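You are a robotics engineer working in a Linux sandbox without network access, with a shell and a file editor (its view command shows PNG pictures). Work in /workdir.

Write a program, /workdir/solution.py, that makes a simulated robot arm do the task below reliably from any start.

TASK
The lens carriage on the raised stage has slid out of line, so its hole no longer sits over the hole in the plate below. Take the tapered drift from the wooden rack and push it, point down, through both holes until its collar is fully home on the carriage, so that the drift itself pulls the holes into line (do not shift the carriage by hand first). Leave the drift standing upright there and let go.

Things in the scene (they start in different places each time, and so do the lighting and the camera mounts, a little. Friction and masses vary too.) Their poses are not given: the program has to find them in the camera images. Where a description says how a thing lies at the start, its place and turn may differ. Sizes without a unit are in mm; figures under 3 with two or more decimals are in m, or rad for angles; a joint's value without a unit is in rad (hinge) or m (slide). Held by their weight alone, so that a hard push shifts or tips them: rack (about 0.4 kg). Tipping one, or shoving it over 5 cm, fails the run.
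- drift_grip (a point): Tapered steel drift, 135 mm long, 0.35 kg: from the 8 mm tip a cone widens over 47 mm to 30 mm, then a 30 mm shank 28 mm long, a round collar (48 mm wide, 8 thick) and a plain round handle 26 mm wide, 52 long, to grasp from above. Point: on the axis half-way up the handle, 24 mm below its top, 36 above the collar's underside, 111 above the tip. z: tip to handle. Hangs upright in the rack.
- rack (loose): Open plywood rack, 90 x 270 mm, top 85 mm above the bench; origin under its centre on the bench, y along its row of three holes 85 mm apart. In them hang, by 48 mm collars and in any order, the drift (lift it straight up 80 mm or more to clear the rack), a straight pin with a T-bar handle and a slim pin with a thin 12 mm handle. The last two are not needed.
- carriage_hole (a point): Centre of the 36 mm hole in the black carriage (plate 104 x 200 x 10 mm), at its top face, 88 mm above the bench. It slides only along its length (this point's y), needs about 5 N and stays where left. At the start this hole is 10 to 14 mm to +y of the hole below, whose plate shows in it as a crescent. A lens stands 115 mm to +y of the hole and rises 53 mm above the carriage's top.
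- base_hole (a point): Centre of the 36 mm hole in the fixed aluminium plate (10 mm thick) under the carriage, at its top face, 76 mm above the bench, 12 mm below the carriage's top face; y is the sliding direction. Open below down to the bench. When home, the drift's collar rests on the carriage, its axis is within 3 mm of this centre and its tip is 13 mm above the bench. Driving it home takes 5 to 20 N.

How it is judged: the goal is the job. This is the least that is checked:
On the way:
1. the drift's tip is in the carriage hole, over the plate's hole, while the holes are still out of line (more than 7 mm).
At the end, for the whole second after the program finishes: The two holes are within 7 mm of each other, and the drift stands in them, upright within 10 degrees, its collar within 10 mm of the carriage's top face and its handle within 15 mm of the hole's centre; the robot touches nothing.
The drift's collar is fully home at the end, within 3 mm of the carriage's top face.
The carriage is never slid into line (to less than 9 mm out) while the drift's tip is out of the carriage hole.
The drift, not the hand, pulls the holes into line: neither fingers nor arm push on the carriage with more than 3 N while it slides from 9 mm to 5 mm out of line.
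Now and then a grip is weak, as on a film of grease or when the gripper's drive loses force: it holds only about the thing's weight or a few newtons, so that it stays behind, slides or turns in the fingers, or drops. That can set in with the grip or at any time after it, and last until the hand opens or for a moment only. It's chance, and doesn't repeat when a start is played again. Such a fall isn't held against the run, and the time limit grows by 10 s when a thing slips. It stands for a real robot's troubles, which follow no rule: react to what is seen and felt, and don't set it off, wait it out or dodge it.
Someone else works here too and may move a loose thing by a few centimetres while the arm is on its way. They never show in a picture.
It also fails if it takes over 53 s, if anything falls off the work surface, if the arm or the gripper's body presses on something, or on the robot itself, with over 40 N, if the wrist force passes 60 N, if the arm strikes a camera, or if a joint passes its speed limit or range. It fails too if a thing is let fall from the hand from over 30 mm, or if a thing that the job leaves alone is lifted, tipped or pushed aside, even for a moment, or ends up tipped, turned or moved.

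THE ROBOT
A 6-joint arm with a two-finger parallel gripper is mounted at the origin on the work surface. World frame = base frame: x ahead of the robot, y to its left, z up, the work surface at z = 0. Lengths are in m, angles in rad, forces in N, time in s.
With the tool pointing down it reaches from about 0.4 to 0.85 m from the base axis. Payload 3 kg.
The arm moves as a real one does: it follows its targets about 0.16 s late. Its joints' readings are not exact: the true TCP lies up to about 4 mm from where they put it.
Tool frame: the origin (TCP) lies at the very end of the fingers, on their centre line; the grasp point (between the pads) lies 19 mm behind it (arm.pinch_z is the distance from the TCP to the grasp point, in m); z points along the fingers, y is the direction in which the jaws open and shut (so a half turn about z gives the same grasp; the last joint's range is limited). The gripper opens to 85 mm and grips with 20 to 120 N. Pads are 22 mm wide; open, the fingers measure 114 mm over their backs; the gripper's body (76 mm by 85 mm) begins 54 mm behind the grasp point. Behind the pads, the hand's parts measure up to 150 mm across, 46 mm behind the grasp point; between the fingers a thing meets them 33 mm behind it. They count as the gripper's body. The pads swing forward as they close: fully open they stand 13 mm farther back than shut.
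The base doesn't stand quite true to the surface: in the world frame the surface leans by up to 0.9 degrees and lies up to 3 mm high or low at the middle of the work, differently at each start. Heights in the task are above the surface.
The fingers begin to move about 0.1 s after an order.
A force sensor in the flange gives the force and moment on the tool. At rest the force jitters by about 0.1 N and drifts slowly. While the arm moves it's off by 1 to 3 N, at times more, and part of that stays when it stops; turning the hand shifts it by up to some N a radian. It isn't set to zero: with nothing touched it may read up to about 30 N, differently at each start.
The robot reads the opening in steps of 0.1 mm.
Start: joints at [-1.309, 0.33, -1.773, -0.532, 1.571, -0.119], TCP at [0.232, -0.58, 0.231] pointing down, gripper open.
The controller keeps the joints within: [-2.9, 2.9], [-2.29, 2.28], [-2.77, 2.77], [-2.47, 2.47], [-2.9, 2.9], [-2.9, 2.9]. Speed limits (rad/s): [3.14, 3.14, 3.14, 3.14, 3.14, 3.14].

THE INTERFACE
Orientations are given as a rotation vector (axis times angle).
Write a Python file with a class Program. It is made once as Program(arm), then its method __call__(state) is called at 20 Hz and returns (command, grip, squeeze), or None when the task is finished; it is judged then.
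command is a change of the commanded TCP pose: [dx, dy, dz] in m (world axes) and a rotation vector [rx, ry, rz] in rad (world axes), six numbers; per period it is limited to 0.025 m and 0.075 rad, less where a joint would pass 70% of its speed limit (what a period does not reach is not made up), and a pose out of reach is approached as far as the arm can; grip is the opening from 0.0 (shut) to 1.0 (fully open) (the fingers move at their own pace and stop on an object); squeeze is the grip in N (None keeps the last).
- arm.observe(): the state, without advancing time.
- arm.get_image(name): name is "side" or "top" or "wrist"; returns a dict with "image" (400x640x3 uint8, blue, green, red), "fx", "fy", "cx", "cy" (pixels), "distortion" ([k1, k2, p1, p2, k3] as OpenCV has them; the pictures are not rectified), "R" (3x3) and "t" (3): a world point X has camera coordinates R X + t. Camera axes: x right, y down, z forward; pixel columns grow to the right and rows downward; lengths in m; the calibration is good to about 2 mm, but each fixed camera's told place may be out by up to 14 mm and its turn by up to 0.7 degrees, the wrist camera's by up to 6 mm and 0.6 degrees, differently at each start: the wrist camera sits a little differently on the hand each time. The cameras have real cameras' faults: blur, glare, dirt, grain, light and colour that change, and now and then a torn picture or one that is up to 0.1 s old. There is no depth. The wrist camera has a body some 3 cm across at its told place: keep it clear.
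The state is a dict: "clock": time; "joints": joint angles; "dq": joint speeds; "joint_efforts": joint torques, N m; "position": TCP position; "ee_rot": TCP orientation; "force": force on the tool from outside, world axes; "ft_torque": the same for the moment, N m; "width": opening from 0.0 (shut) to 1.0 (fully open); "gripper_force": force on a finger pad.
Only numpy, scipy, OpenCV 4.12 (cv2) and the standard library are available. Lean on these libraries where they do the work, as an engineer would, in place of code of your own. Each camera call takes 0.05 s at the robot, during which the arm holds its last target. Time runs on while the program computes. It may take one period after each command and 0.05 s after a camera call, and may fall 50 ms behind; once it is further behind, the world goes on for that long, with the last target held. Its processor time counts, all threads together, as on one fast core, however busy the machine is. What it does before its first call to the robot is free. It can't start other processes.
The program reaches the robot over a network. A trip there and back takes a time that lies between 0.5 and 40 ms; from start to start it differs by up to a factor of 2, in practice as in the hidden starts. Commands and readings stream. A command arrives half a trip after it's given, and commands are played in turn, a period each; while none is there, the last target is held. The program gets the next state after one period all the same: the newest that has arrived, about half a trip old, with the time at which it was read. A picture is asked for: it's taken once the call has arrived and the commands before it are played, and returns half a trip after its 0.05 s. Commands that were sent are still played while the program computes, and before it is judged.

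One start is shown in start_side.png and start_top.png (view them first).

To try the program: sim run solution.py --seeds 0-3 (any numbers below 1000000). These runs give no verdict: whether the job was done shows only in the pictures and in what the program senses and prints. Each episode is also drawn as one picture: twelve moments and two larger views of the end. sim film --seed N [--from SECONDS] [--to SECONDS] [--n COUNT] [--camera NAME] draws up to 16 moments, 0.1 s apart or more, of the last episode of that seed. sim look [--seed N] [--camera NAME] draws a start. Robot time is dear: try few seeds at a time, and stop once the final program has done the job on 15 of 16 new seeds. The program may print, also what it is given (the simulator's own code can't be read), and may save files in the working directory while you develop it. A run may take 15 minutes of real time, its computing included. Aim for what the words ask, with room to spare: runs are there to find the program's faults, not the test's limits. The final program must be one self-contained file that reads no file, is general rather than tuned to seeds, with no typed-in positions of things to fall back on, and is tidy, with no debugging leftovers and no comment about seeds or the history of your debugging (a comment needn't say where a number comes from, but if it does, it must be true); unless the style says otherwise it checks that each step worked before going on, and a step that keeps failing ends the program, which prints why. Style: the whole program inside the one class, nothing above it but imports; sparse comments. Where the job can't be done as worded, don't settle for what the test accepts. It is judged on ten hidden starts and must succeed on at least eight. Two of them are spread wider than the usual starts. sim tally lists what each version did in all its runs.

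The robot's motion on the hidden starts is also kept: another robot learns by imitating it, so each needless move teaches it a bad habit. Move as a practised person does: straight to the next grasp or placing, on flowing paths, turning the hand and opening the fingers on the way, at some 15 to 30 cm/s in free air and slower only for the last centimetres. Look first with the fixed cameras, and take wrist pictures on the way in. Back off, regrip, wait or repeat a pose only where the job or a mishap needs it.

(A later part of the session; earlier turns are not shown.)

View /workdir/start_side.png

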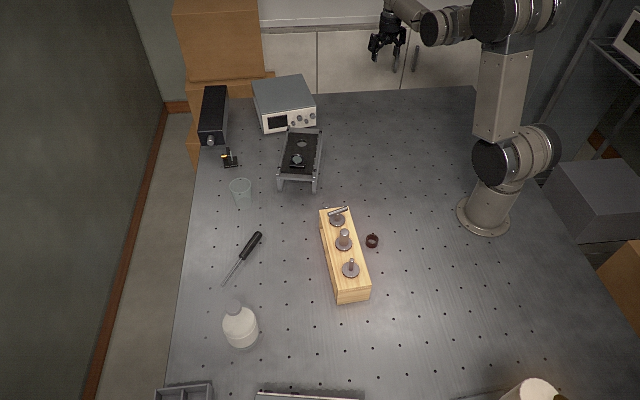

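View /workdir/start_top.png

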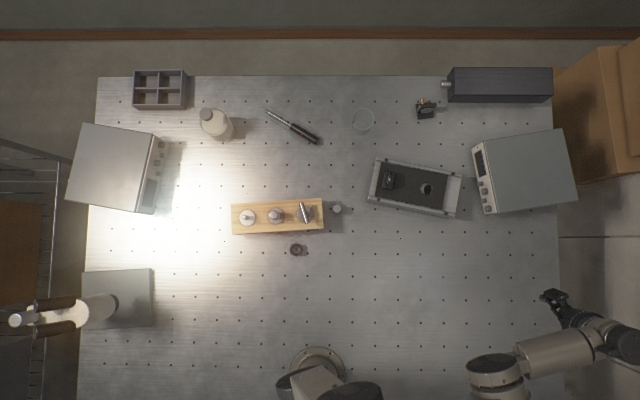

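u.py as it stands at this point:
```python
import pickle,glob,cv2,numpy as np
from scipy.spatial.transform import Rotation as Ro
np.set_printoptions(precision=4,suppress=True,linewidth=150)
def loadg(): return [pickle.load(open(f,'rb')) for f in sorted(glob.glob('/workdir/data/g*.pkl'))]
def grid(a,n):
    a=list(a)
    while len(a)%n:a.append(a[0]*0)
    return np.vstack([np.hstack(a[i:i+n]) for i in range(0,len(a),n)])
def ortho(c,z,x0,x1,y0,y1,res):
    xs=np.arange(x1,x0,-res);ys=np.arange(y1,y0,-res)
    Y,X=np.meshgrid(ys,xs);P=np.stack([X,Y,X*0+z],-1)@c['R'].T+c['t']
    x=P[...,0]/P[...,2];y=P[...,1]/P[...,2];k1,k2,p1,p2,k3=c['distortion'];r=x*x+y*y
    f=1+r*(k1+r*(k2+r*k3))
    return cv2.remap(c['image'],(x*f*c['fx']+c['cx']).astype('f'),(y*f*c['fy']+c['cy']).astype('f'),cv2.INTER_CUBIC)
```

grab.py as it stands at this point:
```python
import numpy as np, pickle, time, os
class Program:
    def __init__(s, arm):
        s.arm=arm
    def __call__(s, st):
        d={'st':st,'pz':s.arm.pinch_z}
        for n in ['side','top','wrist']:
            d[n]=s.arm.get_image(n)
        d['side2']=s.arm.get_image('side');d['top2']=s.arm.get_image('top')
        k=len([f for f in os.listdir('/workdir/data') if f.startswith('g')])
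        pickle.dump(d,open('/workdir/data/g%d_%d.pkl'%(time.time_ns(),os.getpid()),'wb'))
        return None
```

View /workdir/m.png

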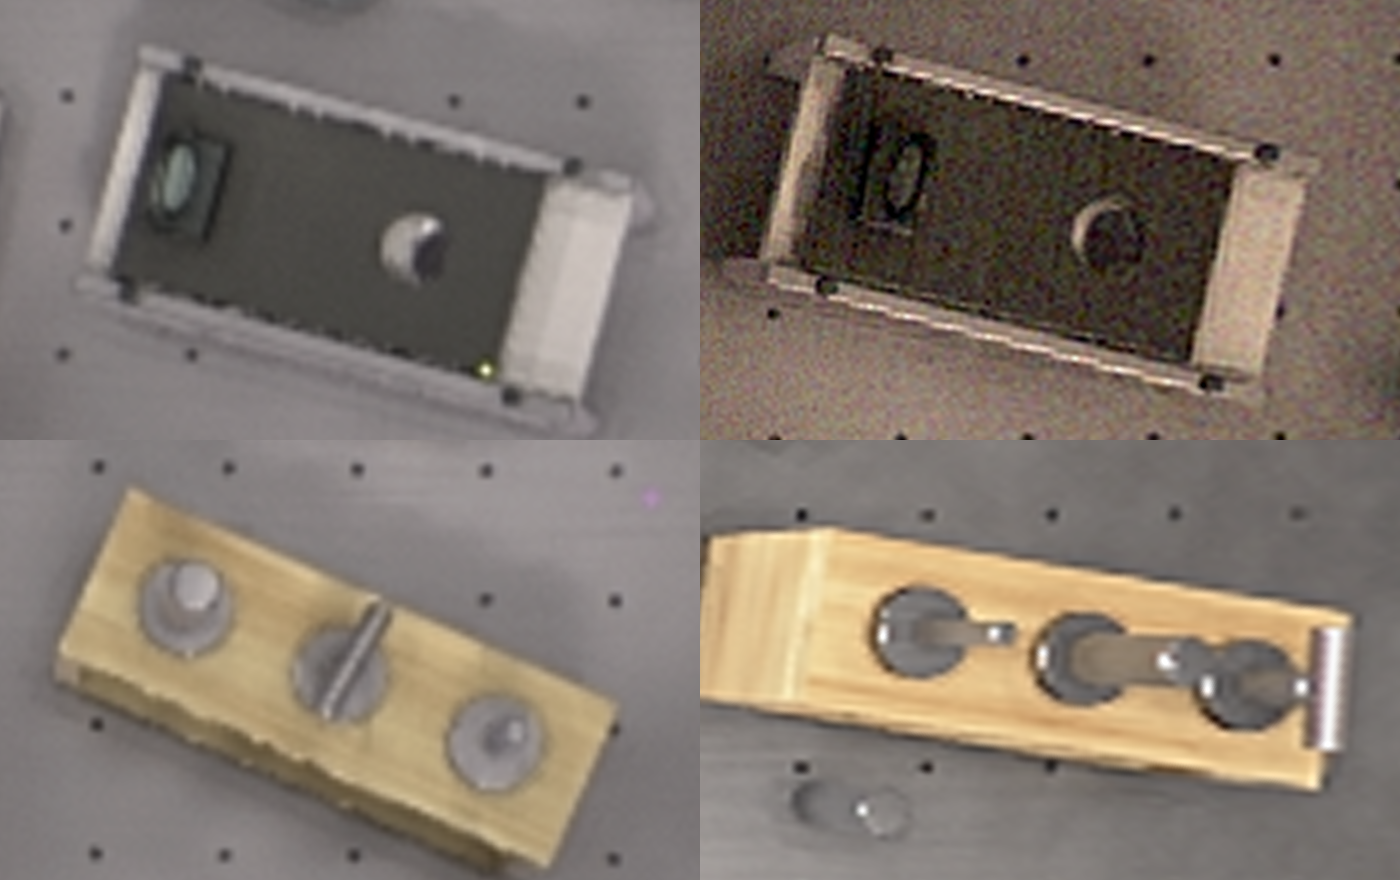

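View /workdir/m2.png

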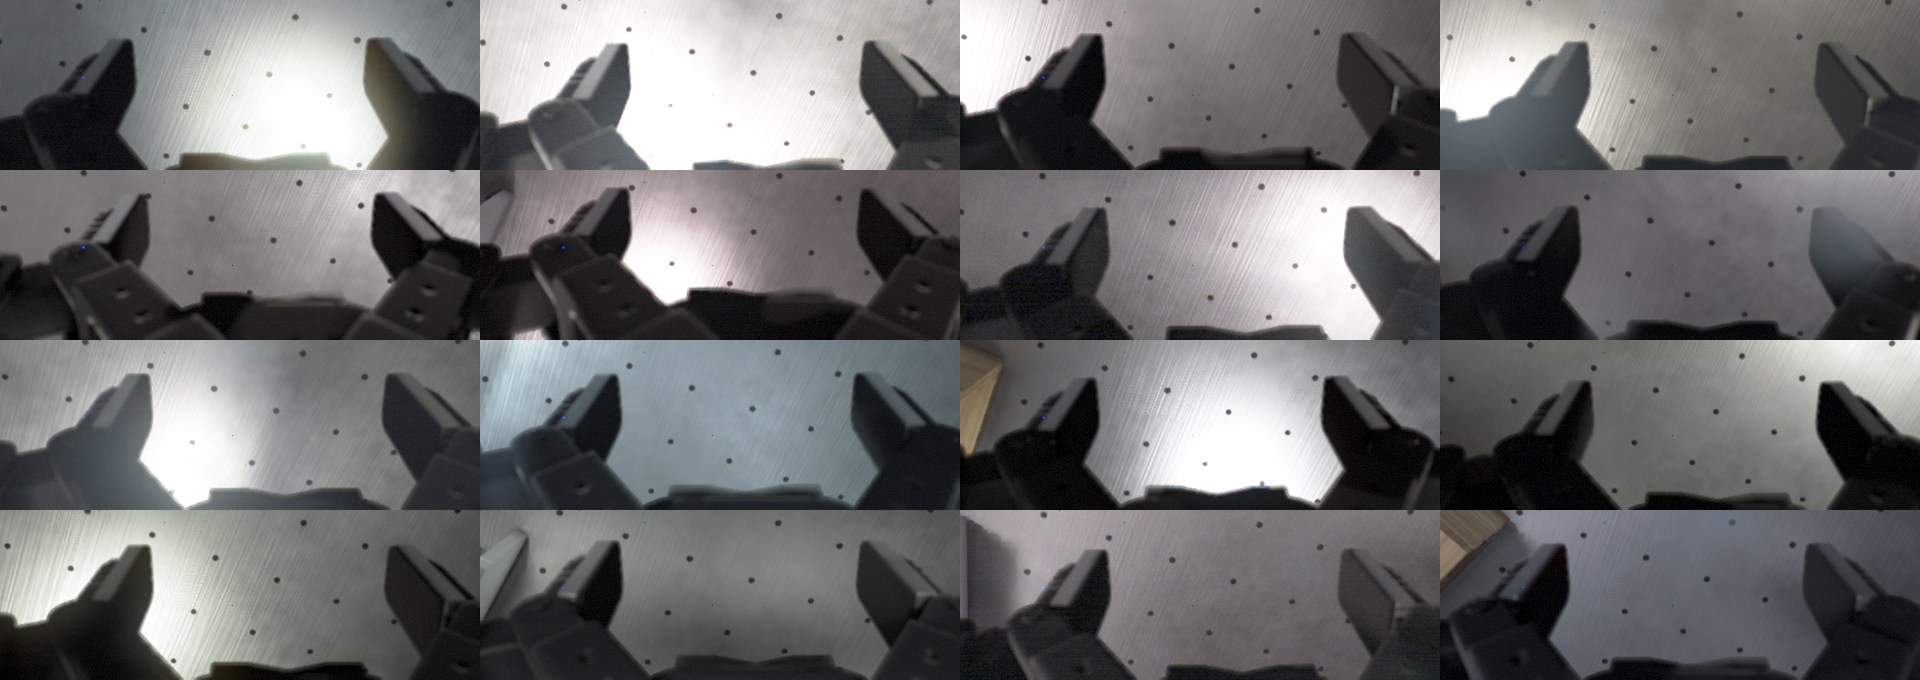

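```bash
cd /workdir; cat > c2.py <<'E'
from u import *
import time
G=loadg()
def proj(c,P):
    P=P@c['R'].T+c['t']
    x=P[...,0]/P[...,2];y=P[...,1]/P[...,2];k1,k2,p1,p2,k3=c['distortion'];r=x*x+y*y
    f=1+r*(k1+r*(k2+r*k3))
    return np.stack([x*f*c['fx']+c['cx'],y*f*c['fy']+c['cy']],-1)
def coarse(c,kind):
    res=.004;z=.088
    x0,x1,y0,y1=.2,.95,-.62,.62
    o=ortho(dict(c,image=cv2.GaussianBlur(c['image'],(0,0),.7)),z,x0,x1,y0,y1,res).astype('f')
    n=42;a=np.arange(-n,n+1)*res;Y,X=np.meshgrid(-a,-a)
    if kind=='rack':
        f=(o[...,2]*.7+o[...,1]*.3-o[...,0])/(o.mean(2)+20)
    else: f=np.log(o.max(2)+10)
    best=(-9,)
    for yaw in np.radians(np.arange(-90,90,6)):
        u=X*np.cos(yaw)+Y*np.sin(yaw);v=-X*np.sin(yaw)+Y*np.cos(yaw)
        if kind=='rack':
            ins=(abs(u)<.045)&(abs(v)<.135);m=(abs(u)<.065)&(abs(v)<.155)
            for k in(-1,0,1):ins&=np.hypot(u,v-k*.085)>.024
        else:
            m=(abs(u)<.064)&(abs(v)<.118);ins=m&~((abs(u)<.052)&(abs(v)<.1))
            m&=(np.hypot(u,abs(v)-.055)>.025)
        T=(ins-ins[m].mean())*m;T=(T/np.linalg.norm(T)).astype('f');M=(m/m.sum()).astype('f')
        cc=cv2.matchTemplate(f,T,cv2.TM_CCORR)/np.sqrt(m.sum());mu=cv2.matchTemplate(f,M,cv2.TM_CCORR);sq=cv2.matchTemplate(f*f,M,cv2.TM_CCORR)
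        s=cc/np.sqrt(np.maximum(sq-mu*mu,0)+(.03 if kind=='rack' else .08)**2)
        _,mx,_,(j,i)=cv2.minMaxLoc(s)
        if mx>best[0]:best=(mx,x1-(i+n)*res,y1-(j+n)*res,np.degrees(yaw))
    return np.array(best)
if __name__=='__main__':
  for d in G:
    t=time.process_time();print(*[coarse(d[n],k) for k in('rack','car') for n in('top','side')],round(time.process_time()-t,2))
  out=[]
  for d in G[:6]:
    w=d['wrist'];im=cv2.resize(w['image'],None,fx=2,fy=2);R=Ro.from_rotvec(d['st']['ee_rot']).as_matrix()
    for s in(-1,1):
        P=np.array([[11,s*50,-13],[11,s*42.5,-13],[-11,s*42.5,-13],[-11,s*42.5,-50]])/1e3
        cv2.polylines(im,[(proj(w,P@R.T+d['st']['position'])*2+.5).astype('i')],0,(0,0,255))
    out.append(im[460:,200:1100])
  cv2.imwrite('m.png',grid(out,2))
E
python3 c2.py
```

View /workdir/m.png

```text
[ 0.8705  0.522   0.148  -6.    ] [ 0.6797  0.53    0.128  -6.    ] [ 0.8406  0.59   -0.16   18.    ] [ 0.7384  0.598  -0.172  18.    ] 0.43
[ 0.7391  0.674  -0.084  12.    ] [ 0.6756  0.662  -0.072  12.    ] [  0.7322   0.526    0.18   -18.    ] [  0.7772   0.514    0.188  -18.    ] 0.42
[  0.7276   0.554    0.236  -24.    ] [  0.6279   0.558    0.248  -24.    ] [ 0.8228  0.578  -0.176   6.    ] [ 0.6917  0.578  -0.164   6.    ] 0.42
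[  0.8079   0.582   -0.108  -12.    ] [ 0.6699  0.59   -0.092  -6.    ] [  0.8012   0.626    0.236  -12.    ] [  0.8525   0.63     0.252  -12.    ] 0.42
[  0.7777   0.578   -0.22   -24.    ] [  0.4072   0.594   -0.22   -24.    ] [  0.8178   0.626    0.288  -18.    ] [  0.8153   0.634    0.292  -12.    ] 0.43
[  0.8606   0.526    0.144  -12.    ] [ 0.3063  0.506  -0.216  -6.    ] [ 0.8471  0.494  -0.268  -6.    ] [ 0.784  0.502 -0.252 -6.   ] 0.42
[  0.7876   0.662   -0.108  -18.    ] [  0.5413   0.666   -0.104  -18.    ] [ 0.8447  0.478   0.276  -6.    ] [ 0.7991  0.486   0.292  -6.    ] 0.43
[ 0.8912  0.47   -0.116  12.    ] [ 0.5764  0.466  -0.128  12.    ] [ 0.8388  0.642   0.152  12.    ] [ 0.7681  0.63    0.148  12.    ] 0.43
[ 0.6503  0.502   0.312  12.    ] [ 0.709  0.494  0.328 12.   ] [ 0.8363  0.506  -0.196  12.    ] [ 0.8354  0.502  -0.168  12.    ] 0.43
[ 0.797  0.466  0.172 24.   ] [ 0.3573  0.482   0.228  30.    ] [  0.8244   0.578   -0.28   -12.    ] [  0.7784   0.586   -0.264  -12.    ] 0.43
[ 0.8607  0.454  -0.288  -6.    ] [ 0.6418  0.462  -0.192  -6.    ] [  0.8553   0.626    0.284  -12.    ] [  0.7955   0.622    0.304  -12.    ] 0.42
[  0.6687   0.418   -0.088  -18.    ] [  0.723   0.446  -0.096 -18.   ] [  0.7578   0.482    0.316  -18.    ] [  0.7619   0.514    0.32   -18.    ] 0.42
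[ 0.8533  0.546   0.136  -6.    ] [ 0.736  0.526  0.124 -6.   ] [ 0.8638  0.55   -0.176  -6.    ] [ 0.8053  0.534  -0.18   -6.    ] 0.42
[  0.8553   0.43     0.268  -12.    ] [  0.7284   0.43     0.264  -12.    ] [  0.7907   0.482   -0.28   -12.    ] [  0.6593   0.494   -0.288  -12.    ] 0.42
[ 0.8164  0.486   0.292  30.    ] [ 0.5881  0.502   0.28   30.    ] [ 0.8388  0.478  -0.26   12.    ] [ 0.7008  0.49   -0.264  12.    ] 0.43
[  0.8166   0.474   -0.332  -24.    ] [  0.523   0.47   -0.324 -24.   ] [  0.8005   0.554    0.228  -18.    ] [  0.7805   0.55     0.232  -18.    ] 0.42
```

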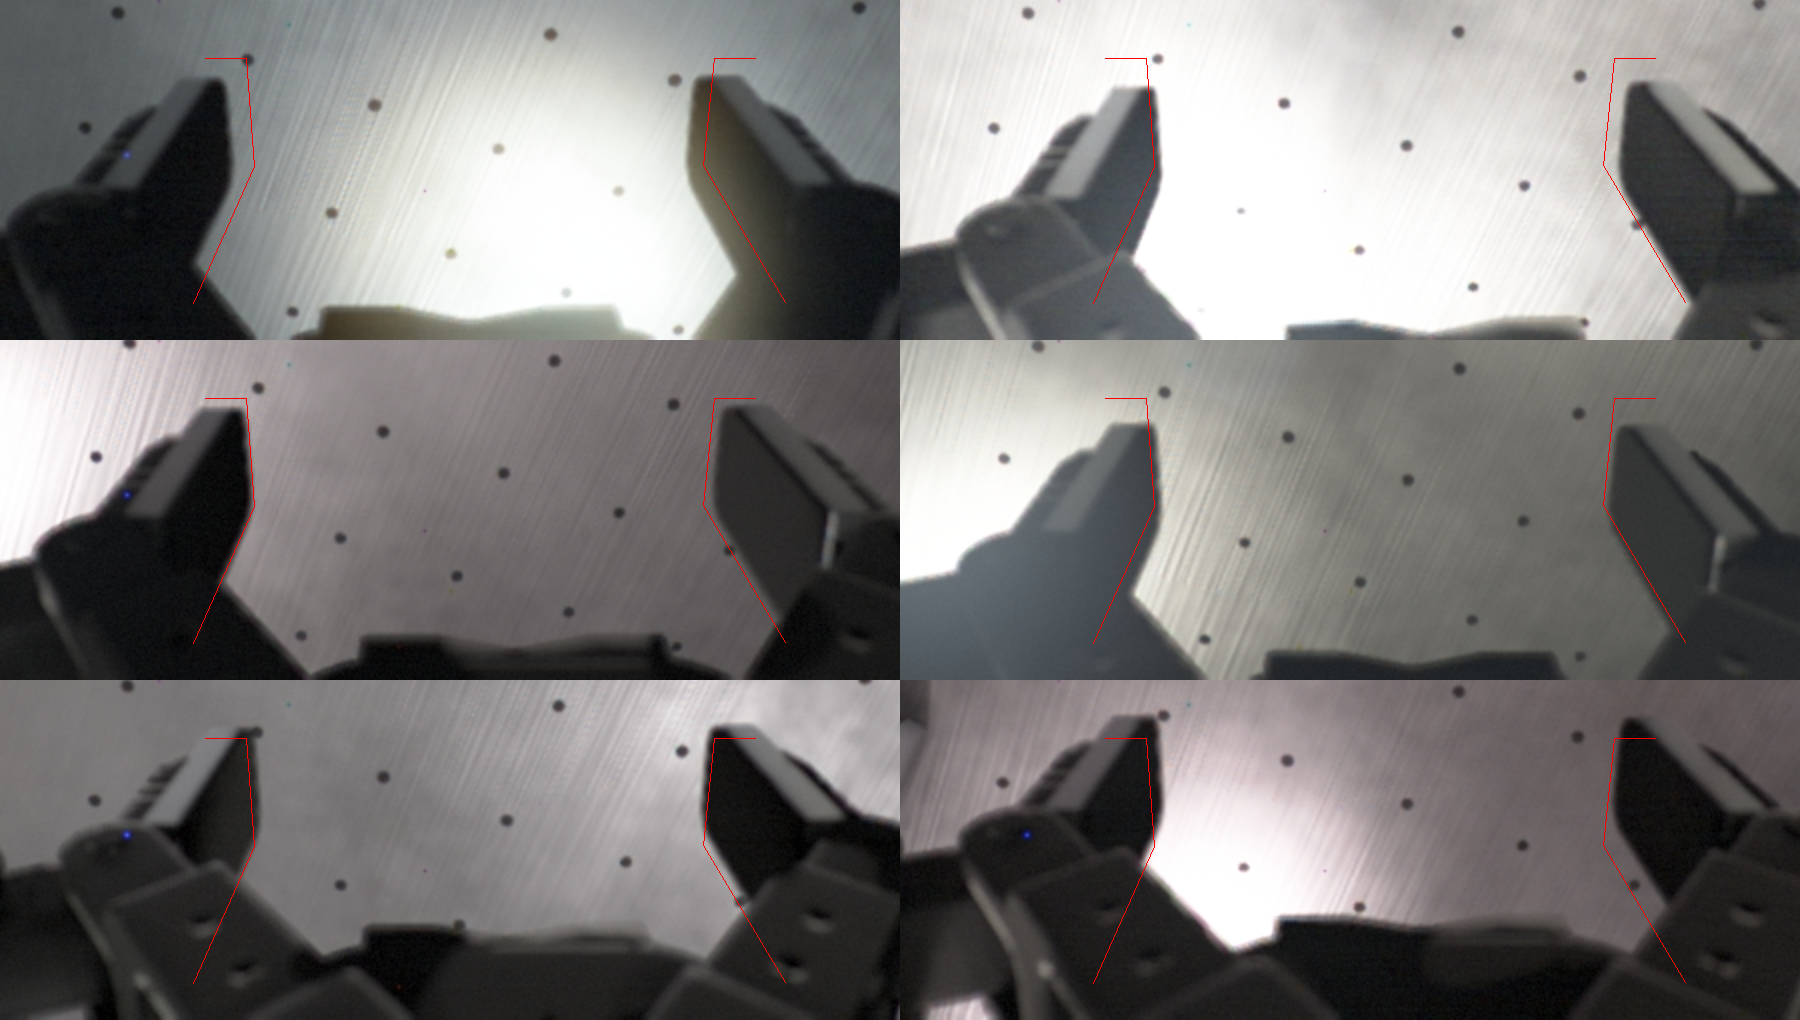

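```bash
cd /workdir; python3 - <<'E'
src=open('c2.py').read();u=open('u.py').read()
s="import pickle,time,cv2,numpy as np\nfrom scipy.spatial.transform import Rotation as Ro\n"+u[u.index('def ortho'):]+src[src.index('def coarse'):src.index("if __name__")]+'''
class Program:
    def __init__(s,arm):
        s.arm=arm;s.g=s.run();s.log=[];s.ims=[]
    def __call__(s,st):
        s.st=st;s.log.append(st)
        r=next(s.g,None)
        if r is None: pickle.dump(dict(log=s.log,ims=s.ims,**s.d),open('/workdir/data/s%d.pkl'%time.time_ns(),'wb'))
        return r
    def go(s,p,yaw,tag,every=4,hold=6):
        Rg=Ro.from_euler('z',yaw)*Ro.from_euler('x',np.pi);p=np.array(p)
        n=int(max(np.linalg.norm(p-s.p)/.2*20*1.3,(Rg*s.R.inv()).magnitude()/.04,8))
        d=p-s.p;r=(Rg*s.R.inv()).as_rotvec();f=np.diff((1-np.cos(np.linspace(0,np.pi,n+1)))/2)
        for i,k in enumerate(list(f)+[0]*hold):
            yield np.r_[d*k,r*k],1.,None
            if i%every==every-1 or i==n+hold-1: s.ims.append((tag,s.st,s.arm.get_image('wrist')))
        s.p=p;s.R=Rg
    def run(s):
        s.d={n:s.arm.get_image(n) for n in('top','side','wrist')};s.d['st']=s.st
        r=coarse(s.d['top'],'rack');c=coarse(s.d['top'],'car');s.d['r']=r;s.d['c']=c
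        s.p=s.st['position'];s.R=Ro.from_rotvec(s.st['ee_rot'])
        yield from s.go([r[1],r[2],.26],np.radians(r[3]),'r')
        yield from s.go([r[1],r[2],.175],np.radians(r[3]),'r2')
        yield from s.go([r[1],r[2],.26],np.radians(r[3]),'r3',9,0)
        y=np.radians(c[3]);h=c[1:3]-.045*np.array([-np.sin(y),np.cos(y)])
        yield from s.go([*h,.26],y,'c')
        yield from s.go([*h,.195],y,'c2')
'''
open('survey.py','w').write(s)
E
sim run survey.py --seeds 0-5; python3 -c "
from u import *
S=[pickle.load(open(f,'rb')) for f in sorted(glob.glob('data/s*.pkl'))]
o=[];o2=[]
for d in S:
    L=lambda t:[i[2]['image'] for i in d['ims'] if i[0]==t]
    o+=[L('r')[-6],L('r')[-1],L('r2')[-1]];o2+=[L('c')[-5],L('c')[-1],L('c2')[-1]]
cv2.imwrite('m.png',grid(o,3));cv2.imwrite('m2.png',grid(o2,3))
d=S[0]
for t,st,im in d['ims'][:20]:
    R=Ro.from_rotvec(st['ee_rot']).as_matrix();print(t,st['clock'],st['position'],R.T@(-im['R'].T@im['t']-st['position']))
print(np.diff([s['clock'] for s in d['log']])[:30])
"
```

View /workdir/m.png

View /workdir/m2.png

```text
seed 0: ran (13.11 s, 0.08 s of it while the program computed)
  peaks (forces smoothed over 0.04 s; joint_speed as a share of its limit): {'wrist_N': 1.83, 'joint_speed': 0.23}
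seed 1: ran (14.99 s, 0.07 s of it while the program computed)
  peaks (forces smoothed over 0.04 s; joint_speed as a share of its limit): {'wrist_N': 1.6, 'joint_speed': 0.24}
seed 2: ran (12.72 s, 0.06 s of it while the program computed)
  peaks (forces smoothed over 0.04 s; joint_speed as a share of its limit): {'wrist_N': 1.66, 'joint_speed': 0.22}
seed 3: ran (16.69 s, 0.07 s of it while the program computed)
  peaks (forces smoothed over 0.04 s; joint_speed as a share of its limit): {'wrist_N': 1.69, 'joint_speed': 0.22}
seed 4: ran (13.34 s, 0.07 s of it while the program computed)
  peaks (forces smoothed over 0.04 s; joint_speed as a share of its limit): {'wrist_N': 1.71, 'joint_speed': 0.21}
seed 5: ran (15.76 s, 0.1 s of it while the program computed)
  peaks (forces smoothed over 0.04 s; joint_speed as a share of its limit): {'wrist_N': 1.62, 'joint_speed': 0.24}
seed 0 drawn, picture: /workdir/pics/film_22_0.png
seed 1 drawn, picture: /workdir/pics/film_22_1.png
seed 2 drawn, picture: /workdir/pics/film_22_2.png
seed 3 drawn, picture: /workdir/pics/film_22_3.png
seed 4 drawn, picture: /workdir/pics/film_22_4.png
seed 5 drawn, picture: /workdir/pics/film_22_5.png
6 run
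r 0.4333 [ 0.2323 -0.58    0.2307] [ 0.0673 -0.0062 -0.1425]
r 0.7 [ 0.2346 -0.5756  0.2313] [ 0.067  -0.0066 -0.1424]
r 0.9667 [ 0.2441 -0.5639  0.2322] [ 0.0669 -0.0068 -0.1425]
r 1.2333 [ 0.257  -0.5468  0.2333] [ 0.0668 -0.0071 -0.1425]
r 1.5 [ 0.2738 -0.5243  0.2348] [ 0.0668 -0.0073 -0.1425]
r 1.7667 [ 0.2941 -0.4969  0.2365] [ 0.0667 -0.0075 -0.1425]
r 2.025 [ 0.3176 -0.4653  0.2385] [ 0.0668 -0.0078 -0.1425]
r 2.2833 [ 0.3435 -0.4307  0.2408] [ 0.0669 -0.008  -0.1426]
r 2.5417 [ 0.3716 -0.3941  0.244 ] [ 0.067  -0.0081 -0.1426]
r 2.8 [ 0.4005 -0.3558  0.2468] [ 0.0671 -0.0081 -0.1425]
r 3.0583 [ 0.429  -0.3164  0.2485] [ 0.0672 -0.0081 -0.1424]
r 3.3167 [ 0.4548 -0.2762  0.248 ] [ 0.0673 -0.008  -0.1427]
r 3.575 [ 0.4822 -0.2406  0.2536] [ 0.0675 -0.0079 -0.1425]
r 3.8333 [ 0.5076 -0.2075  0.2552] [ 0.0676 -0.0077 -0.1425]
r 4.0917 [ 0.53   -0.178   0.2566] [ 0.0676 -0.0075 -0.1425]
r 4.3583 [ 0.5491 -0.1527  0.2579] [ 0.0676 -0.0072 -0.1425]
r 4.625 [ 0.5639 -0.1327  0.2591] [ 0.0675 -0.007  -0.1425]
r 4.8917 [ 0.5744 -0.1185  0.2599] [ 0.0674 -0.0067 -0.1425]
r 5.1583 [ 0.5804 -0.1104  0.2604] [ 0.0673 -0.0064 -0.1425]
r 5.425 [ 0.5819 -0.1084  0.2606] [ 0.0672 -0.0063 -0.1424]
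[0.2833 0.05   0.05   0.05   0.1167 0.05   0.05   0.05   0.1167 0.05   0.05   0.05   0.1166 0.05   0.05   0.05   0.1167 0.05   0.05   0.05   0.1167
 0.05   0.05   0.05   0.1083 0.05   0.05   0.05   0.1083 0.05  ]
```

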